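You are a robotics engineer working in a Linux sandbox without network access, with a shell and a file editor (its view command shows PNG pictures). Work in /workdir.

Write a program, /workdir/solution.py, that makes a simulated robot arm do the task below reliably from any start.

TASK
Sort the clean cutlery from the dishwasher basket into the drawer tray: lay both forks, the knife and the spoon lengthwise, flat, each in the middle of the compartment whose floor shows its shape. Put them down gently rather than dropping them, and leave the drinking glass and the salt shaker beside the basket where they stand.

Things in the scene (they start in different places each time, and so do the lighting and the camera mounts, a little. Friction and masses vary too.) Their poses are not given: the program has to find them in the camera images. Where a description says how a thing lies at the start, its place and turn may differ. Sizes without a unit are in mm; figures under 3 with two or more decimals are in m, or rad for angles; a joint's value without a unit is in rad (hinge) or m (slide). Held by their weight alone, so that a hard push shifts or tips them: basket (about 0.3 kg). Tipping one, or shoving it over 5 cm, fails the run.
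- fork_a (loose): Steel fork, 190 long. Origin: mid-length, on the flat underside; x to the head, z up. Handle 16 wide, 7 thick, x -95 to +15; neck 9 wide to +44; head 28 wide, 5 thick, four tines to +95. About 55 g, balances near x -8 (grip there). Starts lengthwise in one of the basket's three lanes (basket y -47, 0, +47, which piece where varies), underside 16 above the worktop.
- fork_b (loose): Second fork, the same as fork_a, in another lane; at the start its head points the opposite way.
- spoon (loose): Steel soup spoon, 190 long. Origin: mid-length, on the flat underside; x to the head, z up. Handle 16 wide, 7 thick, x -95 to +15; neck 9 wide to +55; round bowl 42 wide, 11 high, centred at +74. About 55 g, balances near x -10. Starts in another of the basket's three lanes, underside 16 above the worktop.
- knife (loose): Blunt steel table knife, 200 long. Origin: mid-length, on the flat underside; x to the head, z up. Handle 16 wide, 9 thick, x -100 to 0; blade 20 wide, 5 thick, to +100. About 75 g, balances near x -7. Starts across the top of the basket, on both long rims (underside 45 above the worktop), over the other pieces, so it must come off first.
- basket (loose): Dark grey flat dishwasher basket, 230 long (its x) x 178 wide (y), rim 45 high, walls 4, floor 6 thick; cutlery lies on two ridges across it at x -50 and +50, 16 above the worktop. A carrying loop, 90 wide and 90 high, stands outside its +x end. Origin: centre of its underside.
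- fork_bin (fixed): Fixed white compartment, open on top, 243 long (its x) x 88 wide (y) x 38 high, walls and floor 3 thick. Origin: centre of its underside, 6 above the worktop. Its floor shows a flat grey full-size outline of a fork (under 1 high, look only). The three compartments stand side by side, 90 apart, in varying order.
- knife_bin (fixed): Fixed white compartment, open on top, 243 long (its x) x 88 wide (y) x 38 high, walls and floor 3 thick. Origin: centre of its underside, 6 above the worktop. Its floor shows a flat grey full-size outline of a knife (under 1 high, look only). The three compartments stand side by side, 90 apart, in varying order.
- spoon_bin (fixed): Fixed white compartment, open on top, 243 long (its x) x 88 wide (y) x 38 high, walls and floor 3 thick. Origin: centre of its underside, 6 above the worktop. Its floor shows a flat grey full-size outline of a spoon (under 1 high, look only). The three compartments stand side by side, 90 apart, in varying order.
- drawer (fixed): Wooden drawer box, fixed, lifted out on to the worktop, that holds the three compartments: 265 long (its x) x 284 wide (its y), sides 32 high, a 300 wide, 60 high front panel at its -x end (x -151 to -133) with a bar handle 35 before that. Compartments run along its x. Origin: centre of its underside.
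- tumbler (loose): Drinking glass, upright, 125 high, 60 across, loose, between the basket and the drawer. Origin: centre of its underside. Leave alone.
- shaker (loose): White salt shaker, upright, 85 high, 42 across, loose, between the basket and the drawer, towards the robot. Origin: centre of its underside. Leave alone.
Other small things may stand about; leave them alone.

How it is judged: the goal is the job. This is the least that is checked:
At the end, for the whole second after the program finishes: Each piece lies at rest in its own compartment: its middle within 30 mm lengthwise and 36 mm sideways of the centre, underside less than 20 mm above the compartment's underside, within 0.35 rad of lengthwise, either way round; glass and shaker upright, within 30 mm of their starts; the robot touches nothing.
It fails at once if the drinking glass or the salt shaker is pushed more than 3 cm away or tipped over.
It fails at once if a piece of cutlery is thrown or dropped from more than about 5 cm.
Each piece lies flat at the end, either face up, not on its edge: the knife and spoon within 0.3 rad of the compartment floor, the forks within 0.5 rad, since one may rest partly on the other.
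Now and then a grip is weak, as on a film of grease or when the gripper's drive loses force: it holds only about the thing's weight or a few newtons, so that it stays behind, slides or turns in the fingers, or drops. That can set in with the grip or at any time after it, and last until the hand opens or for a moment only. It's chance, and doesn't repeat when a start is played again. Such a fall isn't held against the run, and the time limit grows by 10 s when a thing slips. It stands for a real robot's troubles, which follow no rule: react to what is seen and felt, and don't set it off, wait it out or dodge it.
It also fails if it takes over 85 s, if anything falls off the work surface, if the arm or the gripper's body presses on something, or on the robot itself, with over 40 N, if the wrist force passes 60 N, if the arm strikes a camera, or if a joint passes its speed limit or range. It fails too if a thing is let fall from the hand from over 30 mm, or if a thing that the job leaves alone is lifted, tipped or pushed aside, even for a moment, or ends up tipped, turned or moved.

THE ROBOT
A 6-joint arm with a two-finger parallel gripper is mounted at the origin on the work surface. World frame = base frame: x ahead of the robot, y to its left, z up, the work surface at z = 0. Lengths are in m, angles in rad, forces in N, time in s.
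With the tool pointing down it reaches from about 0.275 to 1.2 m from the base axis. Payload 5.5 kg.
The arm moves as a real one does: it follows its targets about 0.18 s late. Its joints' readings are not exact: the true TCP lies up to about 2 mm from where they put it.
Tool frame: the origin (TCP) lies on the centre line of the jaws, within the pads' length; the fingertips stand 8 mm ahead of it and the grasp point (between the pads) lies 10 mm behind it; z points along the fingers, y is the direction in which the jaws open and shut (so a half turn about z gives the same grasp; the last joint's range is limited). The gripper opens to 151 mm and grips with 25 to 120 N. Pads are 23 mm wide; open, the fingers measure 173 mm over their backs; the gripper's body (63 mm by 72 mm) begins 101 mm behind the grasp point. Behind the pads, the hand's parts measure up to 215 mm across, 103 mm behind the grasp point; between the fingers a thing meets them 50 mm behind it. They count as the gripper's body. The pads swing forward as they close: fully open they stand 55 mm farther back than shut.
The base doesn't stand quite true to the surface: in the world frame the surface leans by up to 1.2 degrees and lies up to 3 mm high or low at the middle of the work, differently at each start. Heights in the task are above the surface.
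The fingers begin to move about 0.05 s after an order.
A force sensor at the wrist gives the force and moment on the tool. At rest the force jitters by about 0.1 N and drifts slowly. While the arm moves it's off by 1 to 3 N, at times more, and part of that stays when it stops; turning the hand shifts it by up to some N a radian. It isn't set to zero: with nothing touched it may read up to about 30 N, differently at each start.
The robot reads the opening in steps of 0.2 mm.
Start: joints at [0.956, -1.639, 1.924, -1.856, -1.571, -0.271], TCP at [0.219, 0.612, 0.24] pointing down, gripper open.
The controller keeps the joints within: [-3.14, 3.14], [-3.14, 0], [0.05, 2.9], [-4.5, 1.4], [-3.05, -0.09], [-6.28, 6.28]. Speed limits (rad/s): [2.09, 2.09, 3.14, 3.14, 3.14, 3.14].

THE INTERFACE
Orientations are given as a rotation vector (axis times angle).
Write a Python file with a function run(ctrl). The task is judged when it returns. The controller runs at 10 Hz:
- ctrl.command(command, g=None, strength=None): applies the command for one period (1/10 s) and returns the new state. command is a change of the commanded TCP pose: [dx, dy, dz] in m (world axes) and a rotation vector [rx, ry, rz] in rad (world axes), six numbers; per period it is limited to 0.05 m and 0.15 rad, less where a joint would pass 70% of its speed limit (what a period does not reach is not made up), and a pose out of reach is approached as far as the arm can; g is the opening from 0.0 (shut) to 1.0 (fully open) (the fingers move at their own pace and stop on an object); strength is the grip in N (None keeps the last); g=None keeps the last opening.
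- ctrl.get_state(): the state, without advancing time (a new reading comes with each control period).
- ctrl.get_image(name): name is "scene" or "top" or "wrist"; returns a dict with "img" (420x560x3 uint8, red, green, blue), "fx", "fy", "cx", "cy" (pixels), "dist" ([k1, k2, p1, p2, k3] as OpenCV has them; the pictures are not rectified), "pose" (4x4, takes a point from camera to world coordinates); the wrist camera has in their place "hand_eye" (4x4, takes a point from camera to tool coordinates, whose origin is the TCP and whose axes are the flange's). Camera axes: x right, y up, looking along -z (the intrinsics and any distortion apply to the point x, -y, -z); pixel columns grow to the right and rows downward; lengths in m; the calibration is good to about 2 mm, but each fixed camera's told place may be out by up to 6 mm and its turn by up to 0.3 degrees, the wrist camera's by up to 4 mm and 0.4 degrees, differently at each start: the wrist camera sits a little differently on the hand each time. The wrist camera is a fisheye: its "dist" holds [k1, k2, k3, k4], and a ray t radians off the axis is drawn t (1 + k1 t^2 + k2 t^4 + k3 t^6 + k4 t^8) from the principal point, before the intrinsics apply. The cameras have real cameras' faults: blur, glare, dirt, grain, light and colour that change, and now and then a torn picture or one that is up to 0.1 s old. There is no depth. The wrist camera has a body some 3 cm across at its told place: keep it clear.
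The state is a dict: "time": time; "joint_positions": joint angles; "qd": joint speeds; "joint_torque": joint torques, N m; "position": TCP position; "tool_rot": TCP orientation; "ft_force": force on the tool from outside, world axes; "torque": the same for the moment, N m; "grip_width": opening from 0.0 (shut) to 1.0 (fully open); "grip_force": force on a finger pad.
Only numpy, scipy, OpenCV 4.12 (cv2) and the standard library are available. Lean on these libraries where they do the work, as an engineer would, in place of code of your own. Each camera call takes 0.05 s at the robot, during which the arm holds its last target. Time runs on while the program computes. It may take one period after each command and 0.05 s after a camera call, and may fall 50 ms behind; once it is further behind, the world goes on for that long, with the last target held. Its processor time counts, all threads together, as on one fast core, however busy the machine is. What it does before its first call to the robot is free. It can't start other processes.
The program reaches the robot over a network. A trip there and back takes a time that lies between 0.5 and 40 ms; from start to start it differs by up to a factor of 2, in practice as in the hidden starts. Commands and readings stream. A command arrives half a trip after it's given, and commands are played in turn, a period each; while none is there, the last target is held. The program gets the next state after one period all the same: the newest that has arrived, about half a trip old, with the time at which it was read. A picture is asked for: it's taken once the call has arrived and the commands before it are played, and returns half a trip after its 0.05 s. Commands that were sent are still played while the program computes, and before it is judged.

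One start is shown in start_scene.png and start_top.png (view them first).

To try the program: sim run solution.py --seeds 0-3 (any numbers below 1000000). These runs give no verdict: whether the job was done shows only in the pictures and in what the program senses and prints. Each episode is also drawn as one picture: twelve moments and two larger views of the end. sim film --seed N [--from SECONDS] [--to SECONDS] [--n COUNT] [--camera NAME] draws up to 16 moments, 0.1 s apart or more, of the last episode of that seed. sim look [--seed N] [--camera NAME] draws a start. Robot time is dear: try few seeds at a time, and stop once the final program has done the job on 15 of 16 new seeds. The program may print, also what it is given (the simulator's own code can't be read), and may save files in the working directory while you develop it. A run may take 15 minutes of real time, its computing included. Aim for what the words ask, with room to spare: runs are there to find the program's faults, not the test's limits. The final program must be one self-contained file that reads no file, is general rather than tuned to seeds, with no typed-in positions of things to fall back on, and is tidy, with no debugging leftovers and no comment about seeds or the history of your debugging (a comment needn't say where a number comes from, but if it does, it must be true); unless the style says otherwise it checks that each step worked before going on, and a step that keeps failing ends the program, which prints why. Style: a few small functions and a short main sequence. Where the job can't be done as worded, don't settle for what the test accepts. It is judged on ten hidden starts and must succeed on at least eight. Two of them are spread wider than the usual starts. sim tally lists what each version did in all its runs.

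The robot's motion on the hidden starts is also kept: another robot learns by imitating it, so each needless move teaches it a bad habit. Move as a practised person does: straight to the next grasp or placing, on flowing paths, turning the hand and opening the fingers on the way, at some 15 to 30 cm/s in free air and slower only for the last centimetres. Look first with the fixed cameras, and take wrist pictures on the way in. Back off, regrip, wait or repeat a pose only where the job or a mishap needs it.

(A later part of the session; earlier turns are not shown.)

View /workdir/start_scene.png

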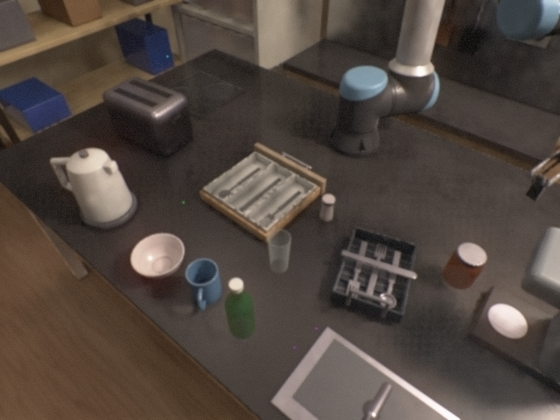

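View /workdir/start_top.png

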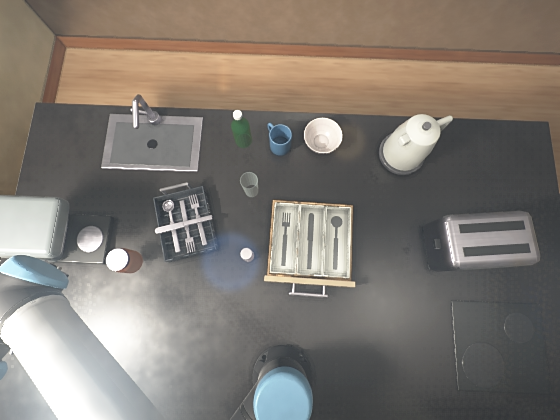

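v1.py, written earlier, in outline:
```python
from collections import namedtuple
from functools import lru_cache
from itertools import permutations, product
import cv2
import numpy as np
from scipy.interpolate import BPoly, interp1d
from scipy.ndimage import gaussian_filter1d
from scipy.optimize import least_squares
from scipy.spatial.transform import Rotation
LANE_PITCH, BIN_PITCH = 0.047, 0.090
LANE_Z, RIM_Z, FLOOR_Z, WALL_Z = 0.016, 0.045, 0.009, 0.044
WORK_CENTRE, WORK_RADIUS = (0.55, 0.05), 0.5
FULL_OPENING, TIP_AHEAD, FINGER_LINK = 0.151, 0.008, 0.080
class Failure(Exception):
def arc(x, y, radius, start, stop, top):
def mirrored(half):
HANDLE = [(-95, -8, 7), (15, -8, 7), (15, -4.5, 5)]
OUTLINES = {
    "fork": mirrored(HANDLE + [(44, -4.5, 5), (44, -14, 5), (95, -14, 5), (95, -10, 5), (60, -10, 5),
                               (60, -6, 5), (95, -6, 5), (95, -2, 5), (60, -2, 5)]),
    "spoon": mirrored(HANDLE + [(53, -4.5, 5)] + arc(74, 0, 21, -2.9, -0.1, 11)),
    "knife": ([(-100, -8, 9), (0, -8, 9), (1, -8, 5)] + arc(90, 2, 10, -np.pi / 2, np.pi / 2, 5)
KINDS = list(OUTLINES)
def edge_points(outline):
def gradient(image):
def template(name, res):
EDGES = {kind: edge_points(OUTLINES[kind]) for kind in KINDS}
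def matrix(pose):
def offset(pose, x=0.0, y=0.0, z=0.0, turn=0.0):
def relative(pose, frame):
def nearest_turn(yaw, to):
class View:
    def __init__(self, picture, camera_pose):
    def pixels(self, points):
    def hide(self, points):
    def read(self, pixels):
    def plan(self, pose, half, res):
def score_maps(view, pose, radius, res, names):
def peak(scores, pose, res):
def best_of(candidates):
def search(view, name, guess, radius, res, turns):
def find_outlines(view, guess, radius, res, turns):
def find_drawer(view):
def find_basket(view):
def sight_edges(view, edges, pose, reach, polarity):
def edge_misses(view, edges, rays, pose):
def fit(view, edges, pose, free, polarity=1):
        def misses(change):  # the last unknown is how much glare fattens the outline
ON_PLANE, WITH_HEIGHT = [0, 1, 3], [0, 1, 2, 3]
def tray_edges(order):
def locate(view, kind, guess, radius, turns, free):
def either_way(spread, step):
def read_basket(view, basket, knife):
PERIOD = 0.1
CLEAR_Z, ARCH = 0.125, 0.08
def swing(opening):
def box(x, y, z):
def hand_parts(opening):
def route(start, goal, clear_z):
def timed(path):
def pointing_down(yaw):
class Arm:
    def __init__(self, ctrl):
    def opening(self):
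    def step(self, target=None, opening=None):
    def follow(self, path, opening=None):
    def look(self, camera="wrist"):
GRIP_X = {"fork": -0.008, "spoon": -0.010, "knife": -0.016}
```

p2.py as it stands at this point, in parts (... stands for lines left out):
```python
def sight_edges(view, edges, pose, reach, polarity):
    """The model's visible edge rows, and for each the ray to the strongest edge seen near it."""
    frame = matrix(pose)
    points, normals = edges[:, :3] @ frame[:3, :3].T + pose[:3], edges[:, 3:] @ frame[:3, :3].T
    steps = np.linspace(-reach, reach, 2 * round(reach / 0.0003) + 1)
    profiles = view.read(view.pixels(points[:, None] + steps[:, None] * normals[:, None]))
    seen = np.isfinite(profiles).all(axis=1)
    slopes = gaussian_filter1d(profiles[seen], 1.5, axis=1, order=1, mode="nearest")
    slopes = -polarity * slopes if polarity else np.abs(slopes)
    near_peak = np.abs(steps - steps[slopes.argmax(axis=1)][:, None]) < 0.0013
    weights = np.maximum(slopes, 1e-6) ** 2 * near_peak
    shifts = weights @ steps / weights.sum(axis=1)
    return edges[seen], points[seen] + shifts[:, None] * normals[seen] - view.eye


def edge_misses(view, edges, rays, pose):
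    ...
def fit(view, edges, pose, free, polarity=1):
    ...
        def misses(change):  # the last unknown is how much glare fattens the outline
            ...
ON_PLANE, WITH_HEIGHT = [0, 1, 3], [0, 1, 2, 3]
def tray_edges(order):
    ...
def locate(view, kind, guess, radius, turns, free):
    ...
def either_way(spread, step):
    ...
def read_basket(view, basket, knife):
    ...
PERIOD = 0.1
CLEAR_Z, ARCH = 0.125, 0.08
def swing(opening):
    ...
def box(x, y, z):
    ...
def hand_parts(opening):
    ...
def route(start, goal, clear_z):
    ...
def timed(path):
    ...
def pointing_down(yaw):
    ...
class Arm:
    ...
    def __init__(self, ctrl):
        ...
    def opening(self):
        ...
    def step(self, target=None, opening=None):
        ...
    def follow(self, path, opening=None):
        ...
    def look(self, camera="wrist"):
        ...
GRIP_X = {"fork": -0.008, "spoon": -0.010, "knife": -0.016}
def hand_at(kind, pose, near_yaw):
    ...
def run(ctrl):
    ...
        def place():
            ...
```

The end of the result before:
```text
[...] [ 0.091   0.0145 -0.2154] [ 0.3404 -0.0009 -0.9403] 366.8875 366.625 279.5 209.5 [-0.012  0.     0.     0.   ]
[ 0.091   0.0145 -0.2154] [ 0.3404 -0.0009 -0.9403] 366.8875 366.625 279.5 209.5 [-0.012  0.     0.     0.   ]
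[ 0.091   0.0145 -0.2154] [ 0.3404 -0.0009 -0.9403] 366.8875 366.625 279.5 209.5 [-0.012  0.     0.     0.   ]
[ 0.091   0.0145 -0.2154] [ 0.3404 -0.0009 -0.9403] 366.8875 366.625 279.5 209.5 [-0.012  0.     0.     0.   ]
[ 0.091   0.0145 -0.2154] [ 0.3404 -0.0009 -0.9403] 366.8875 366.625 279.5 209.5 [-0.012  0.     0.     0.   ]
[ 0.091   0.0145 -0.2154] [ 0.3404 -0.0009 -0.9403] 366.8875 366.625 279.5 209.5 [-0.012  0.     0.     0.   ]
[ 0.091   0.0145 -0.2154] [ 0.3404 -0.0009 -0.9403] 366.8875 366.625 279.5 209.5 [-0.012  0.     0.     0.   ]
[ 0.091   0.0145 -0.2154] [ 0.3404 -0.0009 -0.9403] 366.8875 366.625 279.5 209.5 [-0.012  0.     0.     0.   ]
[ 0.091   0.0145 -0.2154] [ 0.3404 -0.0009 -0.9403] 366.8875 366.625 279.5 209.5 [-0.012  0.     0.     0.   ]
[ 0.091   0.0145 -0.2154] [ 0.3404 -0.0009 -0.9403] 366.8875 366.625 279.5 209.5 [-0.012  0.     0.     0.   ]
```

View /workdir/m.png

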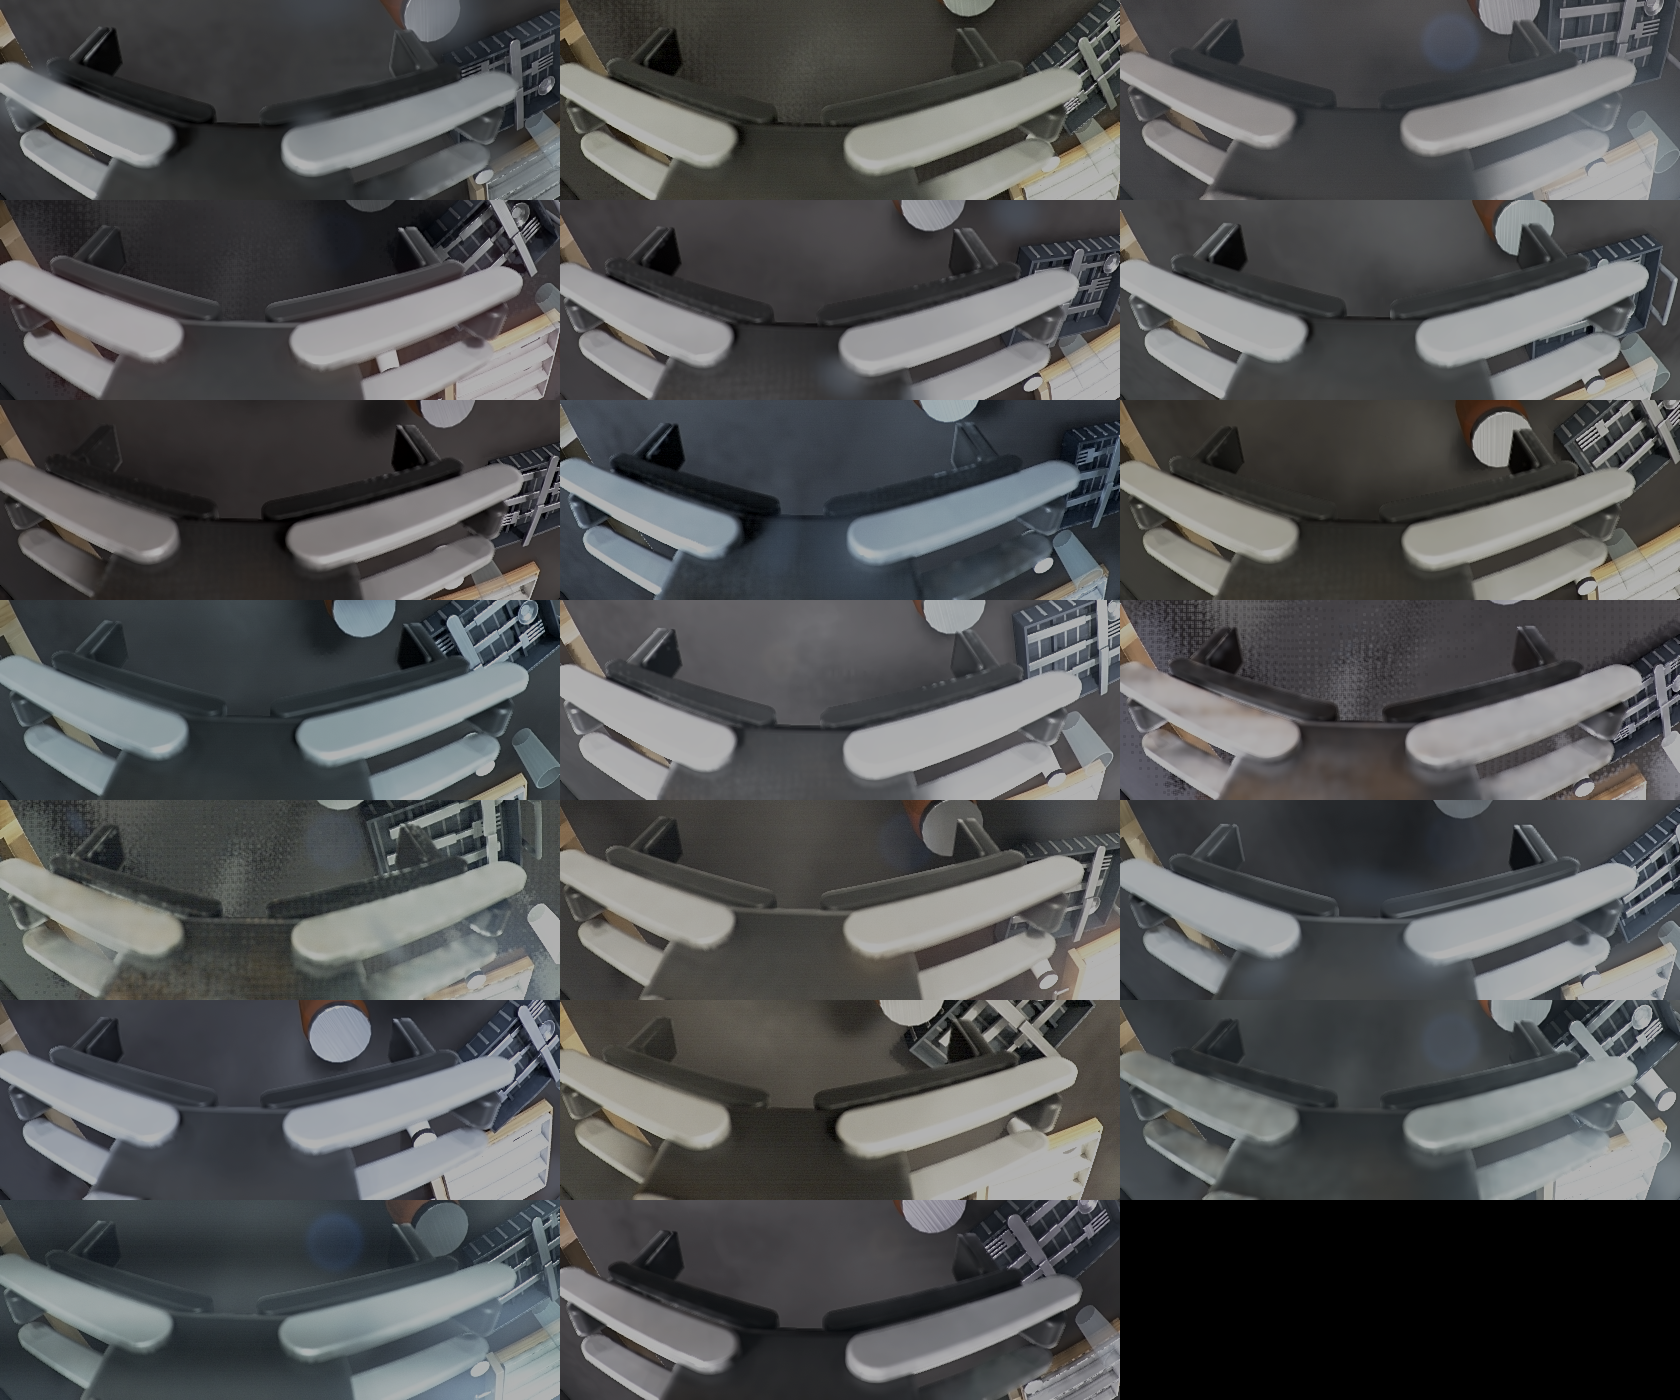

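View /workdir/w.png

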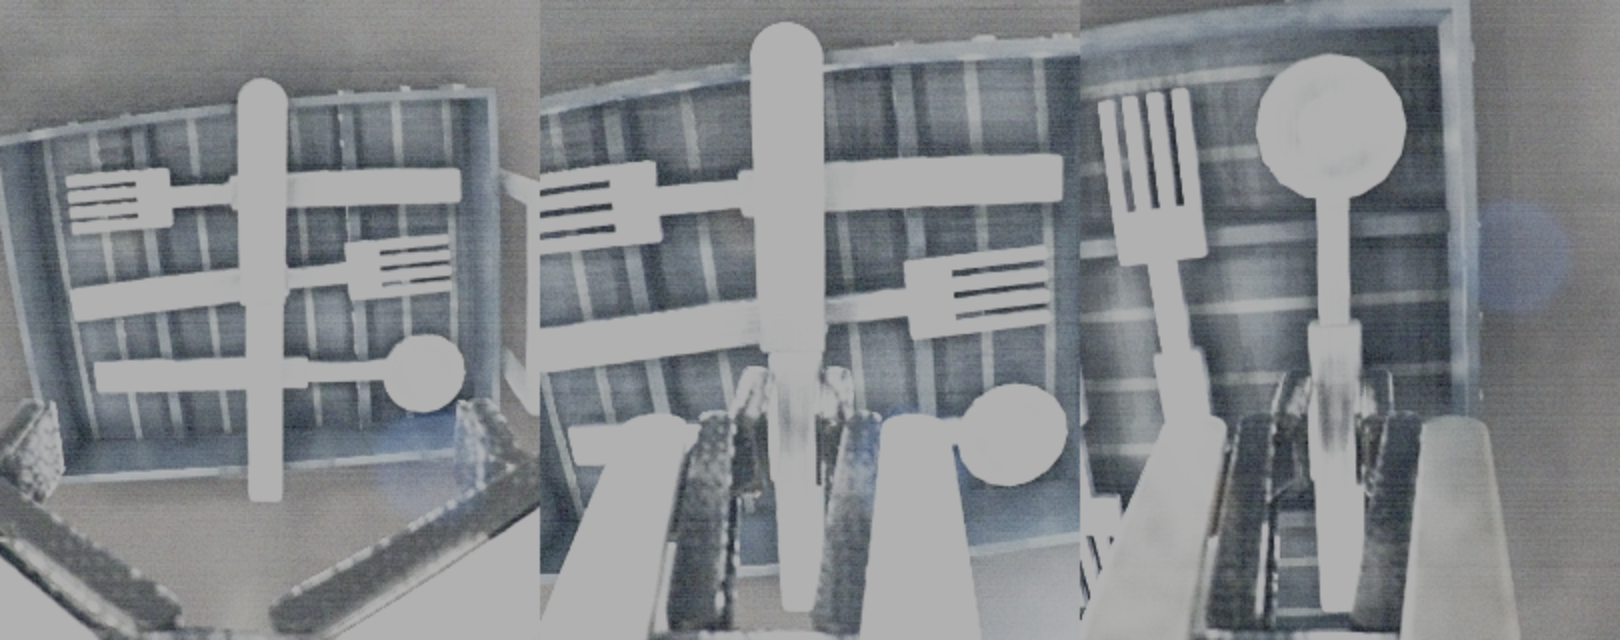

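```bash
cd /workdir; cat > t3.py <<'E'
from v1 import *
import pickle
np.set_printoptions(suppress=True,linewidth=200,precision=2)
# frame: x = tool y, y = tool z, z = tool x
P=np.eye(4)[[1,2,0,3]]
def view(p): return View(p,P@p['hand_eye'])
ps=[pickle.load(open('d/s%d.pkl'%i,'rb'))['img'][0][1] for i in range(100,120)]
X=0.021
ims=[np.nan_to_num(view(p).plan(np.array([0,-.11,X,0,0]),np.array([600,350]),.0002)) for p in ps]
l=pickle.load(open('d/e.pkl','rb'))
o=[np.nan_to_num(view(l[i][2]).plan(np.array([0,-.11,X,0,0]),np.array([600,350]),.0002)) for i in (2,3,9)]
m=np.vstack([np.hstack([np.mean(ims,0),o[0]])[::-1],np.hstack(o[1:])[::-1]])
cv2.imwrite('m.png',cv2.resize(m*1.3,None,fx=.75,fy=.75).clip(0,255).astype('u1'))
E
python3 t3.py
```

View /workdir/m.png

```text
Traceback (most recent call last):
  File "/workdir/t3.py", line 11, in <module>
    o=[np.nan_to_num(view(l[i][2]).plan(np.array([0,-.11,X,0,0]),np.array([600,350]),.0002)) for i in (2,3,9)]
                     ~~~~^^^^^^^^^
  File "/workdir/t3.py", line 6, in view
    def view(p): return View(p,P@p['hand_eye'])
                                 ~^^^^^^^^^^^^
KeyError: 'hand_eye'
```

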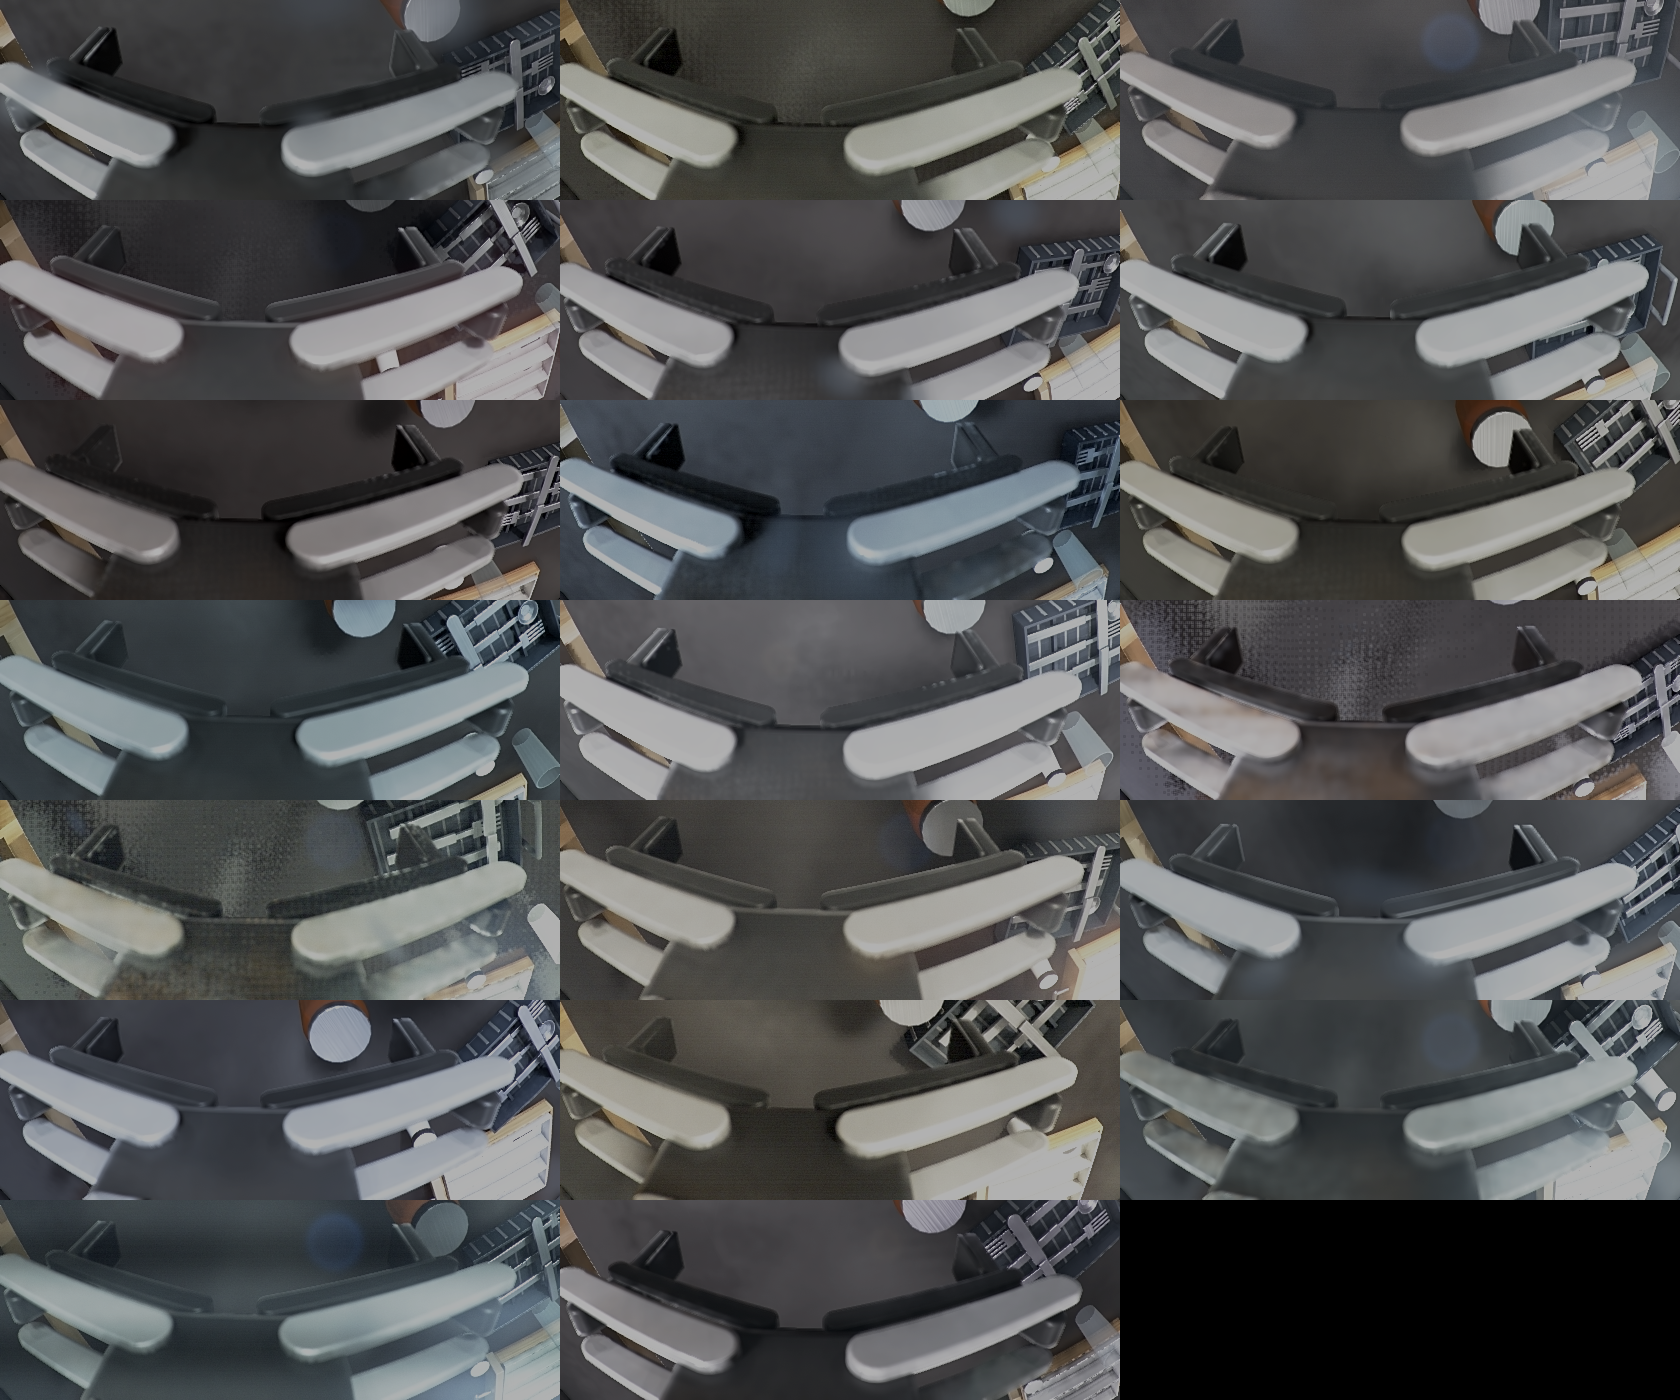

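```bash
cd /workdir; sed -i 's/(2,3,9)/(2,3,11)/' t3.py; python3 t3.py
```

View /workdir/m.png

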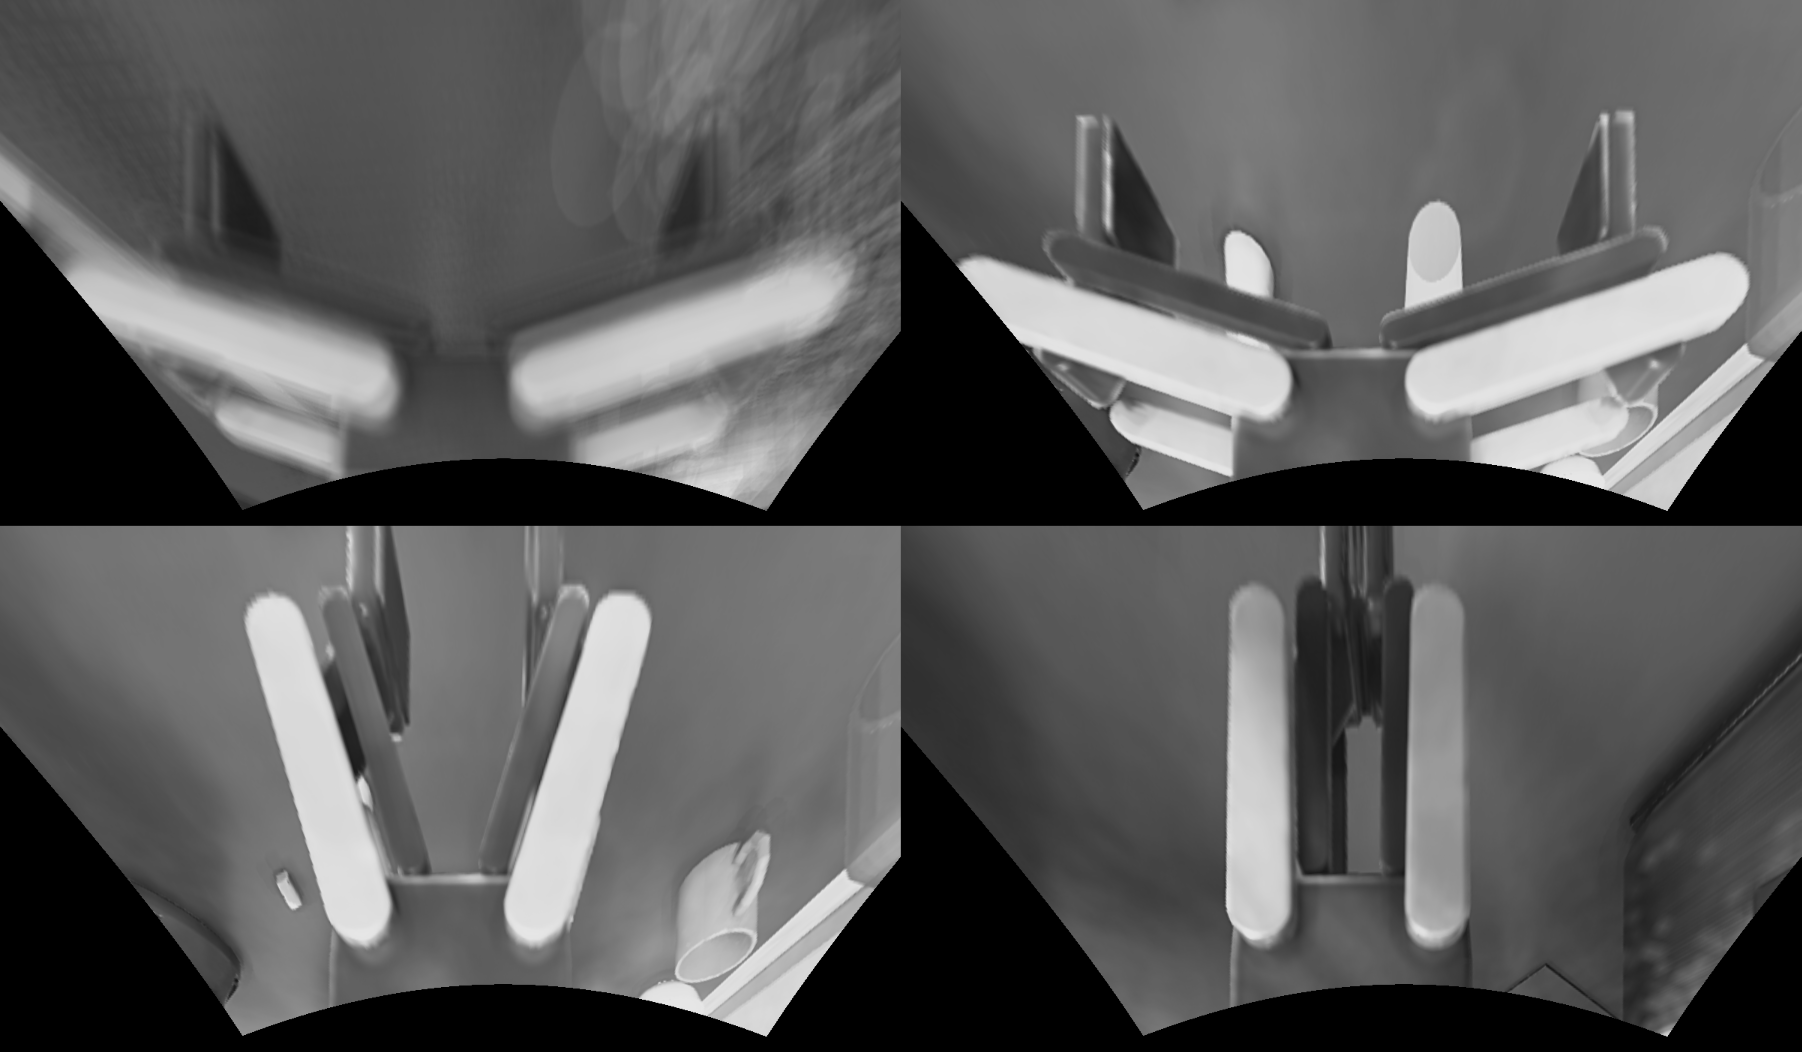

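```bash
cd /workdir; cat > t3.py <<'E'
from v1 import *
import v1,pickle
np.set_printoptions(suppress=True,linewidth=200,precision=2)
P=np.eye(4)[[1,2,0,3]]
def view(p): return View(p,P@p['hand_eye'])
L=[pickle.load(open('d/s%d.pkl'%i,'rb'))['img'] for i in range(100,120)]
def links(q):
    ry,rz,ty,tz,r=q; a=np.arctan2(tz-rz,ty-ry)
    e=edge_points(arc(ty,tz,r,a-np.pi/2,a+np.pi/2,0)+arc(ry,rz,r,a+np.pi/2,a+1.5*np.pi,0))
    return np.vstack([e,e*[-1,1,1,-1,1,1]])
q=np.array([24,-142.7,99,-115.5,8.]); X=.021
for it in range(4):
    E=links(q); R=[]
    for l in L:
        r=[]
        for k in (0,1):
            v=view(l[k][1]); 
            c=[fit(v,E,np.array([dx,dy,X,0,0]),[0,1,2]) for dx,dy in [(0,0),(0,.005),(0,-.005)]]
            r.append(best_of(c)+([round(x[0],2) for x in c],))
        R.append(r)
    T=np.array([r[0][1] for r in R]); m=T.mean(0)-[0,0,X,0,0]; print(it,q,'mean',m[:3]*1e3,'sd',T.std(0)[:3]*1e3)
    S=[(view(l[0][1]),)+sight_edges(view(l[0][1]),E,t,.002,1)+(t,) for l,t in zip(L,T)]
    def res(q2):
        out=[]
        for v,rows,rays,t in S:
            t=t-m*[0,1,1,0,0]; h=v.eye+rays*((t[2]-v.eye[2])/rays[:,2])[:,None]-t[:3]
            h=np.c_[abs(h[:,0]),h[:,1]]*1e3; a,b=q2[:2],q2[2:4]; u=np.clip((h-a)@(b-a)/((b-a)@(b-a)),0,1)
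            out.append(np.linalg.norm(h-a-u[:,None]*(b-a),axis=1)-q2[4])
        return np.concatenate(out)
    q=least_squares(res,q,loss='cauchy',f_scale=.4).x
for r in R: print([((x[1][:3]-[0,0,X])*1e3,x[2]) for x in r])
E
python3 t3.py | sed 's/np.float64//g'
```

```text
0 [  24.  -142.7   99.  -115.5    8. ] mean [ 0.7   1.09 -1.14] sd [1.22 1.86 1.95]
1 [  24.13 -142.4    97.34 -116.33    9.19] mean [ 1.02  0.21 -0.07] sd [1.2  2.42 2.28]
2 [  24.63 -141.62   97.17 -116.85    9.76] mean [ 0.86  0.11 -0.14] sd [1.21 2.05 1.71]
3 [  24.64 -141.49   96.94 -117.11    9.75] mean [ 0.71  0.19 -0.21] sd [1.15 1.78 1.76]
[(array([-0.18, -0.78, -2.64]), [(0.81), (0.54), (0.79)]), (array([-0.18, -0.78, -2.64]), [(0.81), (0.62), (0.79)])]
[(array([ 0.31, -1.87, -1.17]), [(0.8), (0.35), (0.8)]), (array([ 0.36, -1.94, -1.07]), [(0.82), (0.39), (0.8)])]
[(array([-0.66,  3.12,  1.13]), [(0.78), (0.8), (0.37)]), (array([-0.67,  3.12,  1.12]), [(0.76), (0.79), (0.43)])]
[(array([ 2.45,  0.22, -1.4 ]), [(0.73), (0.65), (0.73)]), (array([ 2.47,  0.24, -1.44]), [(0.74), (0.66), (0.74)])]
[(array([-0.59, -1.65, -1.52]), [(0.78), (0.55), (0.79)]), (array([-0.6 , -1.64, -1.52]), [(0.78), (0.64), (0.79)])]
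[(array([ 2.43, -1.25,  1.24]), [(0.69), (0.8), (0.75)]), (array([ 3.3 , -1.1 ,  1.03]), [(0.71), (0.77), (0.76)])]
[(array([ 1.  , -1.53,  0.48]), [(0.78), (0.84), (0.77)]), (array([ 0.98, -1.61,  0.59]), [(0.79), (0.84), (0.79)])]
[(array([ 0.55,  1.12, -0.28]), [(0.73), (0.72), (0.67)]), (array([0.64, 0.78, 0.05]), [(0.72), (0.75), (0.75)])]
[(array([ 0.27,  1.72, -3.04]), [(0.79), (0.59), (0.78)]), (array([ 0.46,  0.89, -2.15]), [(0.78), (0.51), (0.79)])]
[(array([ 3.73,  0.06, -0.01]), [(0.79), (0.72), (0.82)]), (array([ 3.82,  2.07, -1.35]), [(0.78), (0.81), (0.8)])]
[(array([ 0.13, -2.43, -2.18]), [(0.75), (0.5), (0.76)]), (array([ 0.14, -2.44, -2.17]), [(0.76), (0.39), (0.76)])]
[(array([-0.12, -1.45,  0.52]), [(0.66), (0.7), (0.66)]), (array([ 1.1 , -0.65, -0.66]), [(0.66), (0.77), (0.65)])]
[(array([ 1.85, -0.15,  0.08]), [(0.66), (0.64), (0.68)]), (array([ 2.12, -0.57,  0.54]), [(0.65), (0.65), (0.73)])]
[(array([1.02, 0.79, 2.76]), [(0.77), (0.73), (0.35)]), (array([1.  , 1.22, 2.35]), [(0.74), (0.68), (0.39)])]
[(array([ 1.22,  1.19, -0.51]), [(0.8), (0.85), (0.79)]), (array([ 1.22,  1.18, -0.51]), [(0.81), (0.85), (0.83)])]
[(array([0.44, 3.54, 1.45]), [(0.83), (0.79), (0.3)]), (array([0.48, 3.15, 1.84]), [(0.8), (0.77), (0.28)])]
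[(array([-0.98,  1.46,  2.14]), [(0.81), (0.76), (0.32)]), (array([-0.96,  1.36,  2.24]), [(0.82), (0.77), (0.38)])]
[(array([0.8 , 2.48, 2.37]), [(0.61), (0.58), (0.36)]), (array([0.6 , 3.17, 1.78]), [(0.56), (0.61), (0.4)])]
[(array([-0.32,  1.61,  0.02]), [(0.66), (0.68), (0.88)]), (array([-0.45,  2.  , -0.14]), [(0.73), (0.72), (0.63)])]
[(array([ 0.77, -2.49, -3.58]), [(0.67), (0.47), (0.72)]), (array([ 0.77, -2.49, -3.58]), [(0.6), (0.24), (0.72)])]
```

```bash
cd /workdir; cat >> t3.py <<'E'
im=np.nan_to_num(S[14][0].plan(np.array([0,-.125,X,0,0])+S[14][3]-[0,0,X,0,0],np.array([900,300]),.000125))
im=cv2.cvtColor((im*1.3).clip(0,255).astype('u1'),cv2.COLOR_GRAY2BGR)
for v,rows,rays,t in S:
    h=v.eye+rays*((t[2]-v.eye[2])/rays[:,2])[:,None]-t[:3]
    for p in h: cv2.circle(im,(int(p[0]/.000125+900),int((p[1]+.125)/.000125+300)),1,(0,0,255),-1)
for p in E: cv2.circle(im,(int(p[0]/.000125+900),int((p[1]+.125)/.000125+300)),2,(0,255,0),-1)
cv2.imwrite('m.png',im[::-1])
E
python3 t3.py >/dev/null
```

View /workdir/m.png

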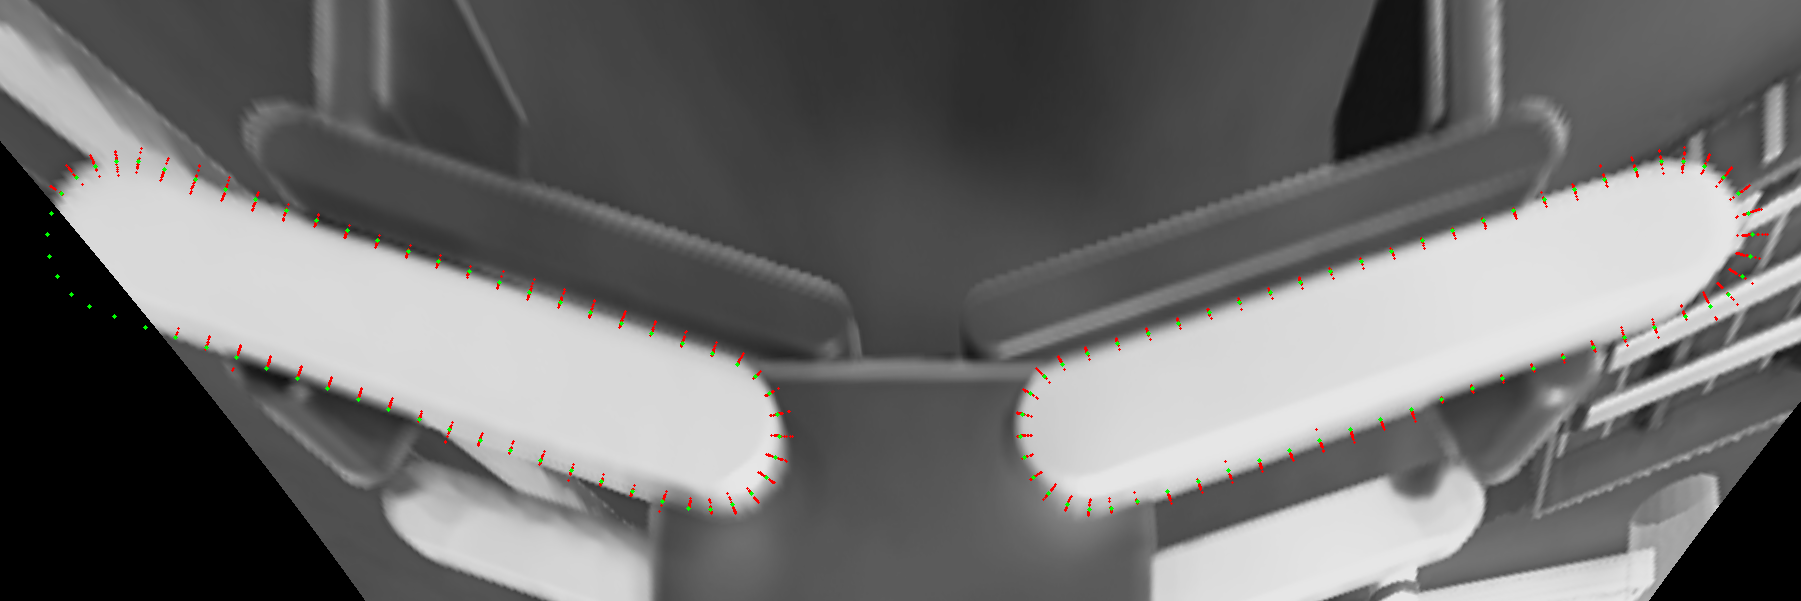

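```bash
cd /workdir; python3 - <<'E'
s=open('p2.py').read()
s=s.replace('''    frame = matrix(pose)
    points,''','''    frame, edges = matrix(pose), edges.copy()
    facing = np.sum((relative(view.eye, pose) - edges[:, :3]) * edges[:, 3:], axis=1) > 0
    edges[facing & (edges[:, 2] < 0.01), 2] = 0  # a side that shows ends at the underside; the bowl's rim overhangs
    points,''')
open('p2.py','w').write(s)
E
cat p1.py p2.py > v1.py
cat > t3.py <<'E'
from v1 import *
import v1,pickle
np.set_printoptions(suppress=True,linewidth=200,precision=2)
P=np.eye(4)[[1,2,0,3]]
def view(p): return View(p,P@p['hand_eye'])
L=[pickle.load(open('d/s%d.pkl'%i,'rb'))['img'] for i in range(100,120)]
def links(q):
    ry,rz,ty,tz,r,t=q; a=np.arctan2(tz-rz,ty-ry)
    e=edge_points(arc(ty,tz,r,a-np.pi/2,a+np.pi/2,t)+arc(ry,rz,r,a+np.pi/2,a+1.5*np.pi,t))
    return np.vstack([e,e*[-1,1,1,-1,1,1]])
q=np.array([24,-12,99,14.5,7.5,3.]); O=np.array([0,-.13,.018,0,0])
for it in range(6):
    E=links(q); R=[]
    for l in L:
        r=[]
        for k in (0,1):
            v=view(l[k][1]); 
            c=[fit(v,E,O+[0,dy,0,0,0],[0,1,2,3]) for dy in (0,.005,-.005)]
            b=best_of(c); r.append(fit(v,E,b[1],[0,1,2,3])+([round(x[0],2) for x in c],))
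        R.append(r)
    T=np.array([r[0][1] for r in R]); m=T.mean(0)-O; print(it,q,O*1e3,'mean',m[:4]*1e3,'sd',T.std(0)[:4]*1e3)
    S=[(view(l[0][1]),)+sight_edges(view(l[0][1]),E,t,.002,1)+(t,) for l,t in zip(L,T)]
    def res(q2):
        out=[]
        for v,rows,rays,t in S:
            e=relative(v.eye,t); ry=rays@matrix(t)[:3,:3]
            z=np.where(rows[:,2]>0,q[5]/1e3,(q[5]-q2[5])/1e3)
            h=e+ry*((z-e[2])/ry[:,2])[:,None]
            h=np.c_[abs(h[:,0]),h[:,1]]*1e3; a,b=q2[:2],q2[2:4]; u=np.clip((h-a)@(b-a)/((b-a)@(b-a)),0,1)
            out.append(np.linalg.norm(h-a-u[:,None]*(b-a),axis=1)-q2[4])
        return np.concatenate(out)
    if it<5:
        q2=least_squares(res,q,loss='cauchy',f_scale=.4).x
        O[1:3]+=m[1:3]; O[2]+=(q[5]-q2[5])/1e3; q=q2
for r in R: print([((x[1]-O)[:4]*1e3,round(x[0],2),x[2]) for x in r])
E
python3 t3.py | sed 's/np.float64//g'
```

```text
0 [ 24.  -12.   99.   14.5   7.5   3. ] [   0. -130.   18.    0.    0.] mean [ 0.31  1.71 -0.87 -3.38] sd [1.51 1.87 1.85 6.02]
1 [ 24.51 -11.37  99.06  14.23   8.46   3.26] [   0.   -128.29   16.86    0.      0.  ] mean [ 0.33  0.02  0.02 -1.89] sd [1.5  1.91 1.84 5.47]
2 [ 24.55 -10.92  99.14  14.08   8.39   3.61] [   0.   -128.27   16.53    0.      0.  ] mean [ 0.35 -0.1   0.09 -0.61] sd [1.53 1.89 1.86 5.75]
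3 [ 24.54 -10.8   99.08  14.01   8.36   3.69] [   0.   -128.38   16.55    0.      0.  ] mean [ 0.37 -0.1   0.1  -0.43] sd [1.53 1.91 1.85 5.79]
4 [ 24.52 -10.77  98.98  13.96   8.34   3.71] [   0.   -128.47   16.62    0.      0.  ] mean [ 0.38 -0.1   0.09 -0.38] sd [1.53 1.91 1.84 5.83]
5 [ 24.49 -10.76  98.87  13.92   8.33   3.69] [   0.   -128.57   16.72    0.      0.  ] mean [ 0.4  -0.08  0.08 -0.34] sd [1.53 1.91 1.84 5.83]
[(array([-1.15, -1.45, -1.93, -6.55]), (0.81), [(0.83), (0.53), (0.81)]), (array([-1.14, -1.42, -1.96, -6.43]), (0.81), [(0.83), (0.53), (0.82)])]
[(array([ 0.21, -2.56, -0.66,  5.07]), (0.86), [(0.84), (0.45), (0.87)]), (array([ 0.24, -2.51, -0.7 ,  5.31]), (0.86), [(0.86), (0.45), (0.86)])]
[(array([-0.9 ,  2.69,  1.64,  1.45]), (0.84), [(0.84), (0.84), (0.41)]), (array([-0.9 ,  2.69,  1.64,  1.38]), (0.84), [(0.83), (0.83), (0.46)])]
[(array([ 1.68,  0.04, -1.1 , -5.35]), (0.73), [(0.73), (0.84), (0.73)]), (array([ 1.68,  0.04, -1.1 , -5.38]), (0.74), [(0.75), (0.84), (0.73)])]
[(array([-1.19, -1.87, -1.4 , -0.09]), (0.83), [(0.83), (0.42), (0.83)]), (array([-1.19, -1.88, -1.38, -0.2 ]), (0.82), [(0.82), (0.47), (0.82)])]
[(array([ 3.6 , -1.44,  1.16, 10.36]), (0.81), [(0.81), (0.91), (0.87)]), (array([ 3.59, -1.46,  1.18, 10.32]), (0.8), [(0.8), (0.87), (0.87)])]
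[(array([ 1.32, -1.36,  0.14,  6.18]), (0.82), [(0.82), (0.73), (0.82)]), (array([ 1.32, -1.39,  0.17,  6.11]), (0.82), [(0.82), (0.8), (0.82)])]
[(array([0.69, 0.29, 0.37, 9.49]), (0.86), [(0.86), (0.85), (0.86)]), (array([0.66, 0.27, 0.38, 9.17]), (0.86), [(0.86), (0.86), (0.89)])]
[(array([-0.34,  1.66, -2.97, -2.08]), (0.83), [(0.84), (0.46), (0.78)]), (array([-0.35,  1.65, -2.96, -2.11]), (0.83), [(0.83), (0.6), (0.76)])]
[(array([ 3.86, -0.31,  0.83, -6.96]), (0.82), [(0.82), (0.8), (0.86)]), (array([ 3.87, -0.29,  0.8 , -6.81]), (0.81), [(0.81), (0.79), (0.85)])]
[(array([-0.31, -2.73, -2.01,  0.5 ]), (0.89), [(0.89), (0.39), (0.89)]), (array([-0.31, -2.74, -2.01,  0.52]), (0.89), [(0.89), (0.42), (0.89)])]
[(array([ 1.05, -1.11, -0.6 ,  6.12]), (0.69), [(0.7), (0.59), (0.73)]), (array([ 1.09, -1.07, -0.6 ,  5.83]), (0.7), [(0.7), (0.55), (0.72)])]
[(array([ 2.37, -1.17,  1.13,  4.67]), (0.72), [(0.72), (0.69), (0.73)]), (array([ 2.42, -1.12,  1.1 ,  4.65]), (0.71), [(0.72), (0.72), (0.72)])]
[(array([ 0.08, -0.22,  4.01, -8.29]), (0.81), [(0.82), (0.82), (0.4)]), (array([ 0.08, -0.22,  4.02, -8.31]), (0.79), [(0.78), (0.78), (0.38)])]
[(array([ 0.73,  1.94, -1.2 ,  1.57]), (0.76), [(0.76), (0.76), (0.77)]), (array([ 0.74,  1.82, -1.09,  1.31]), (0.76), [(0.76), (0.75), (0.8)])]
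[(array([-0.12,  3.15,  1.94,  0.3 ]), (0.8), [(0.84), (0.8), (0.42)]), (array([-0.19,  3.2 ,  1.93, -0.13]), (0.78), [(0.8), (0.78), (0.38)])]
[(array([-1.58,  1.2 ,  2.63, -1.98]), (0.84), [(0.86), (0.84), (0.4)]), (array([-1.59,  1.2 ,  2.63, -2.03]), (0.87), [(0.87), (0.86), (0.42)])]
[(array([-0.11,  3.44,  1.66, -5.66]), (0.57), [(0.62), (0.57), (0.27)]), (array([-0.11,  3.44,  1.65, -5.86]), (0.57), [(0.6), (0.57), (0.45)])]
[(array([-1.91,  1.04,  1.05, -9.47]), (0.75), [(0.73), (0.75), (0.88)]), (array([-1.62,  1.09,  0.91, -8.93]), (0.81), [(0.82), (0.83), (0.53)])]
[(array([-0.01, -2.92, -3.05, -6.12]), (0.82), [(0.71), (0.54), (0.81)]), (array([-0.01, -2.92, -3.05, -6.13]), (0.82), [(0.71), (0.5), (0.81)])]
```

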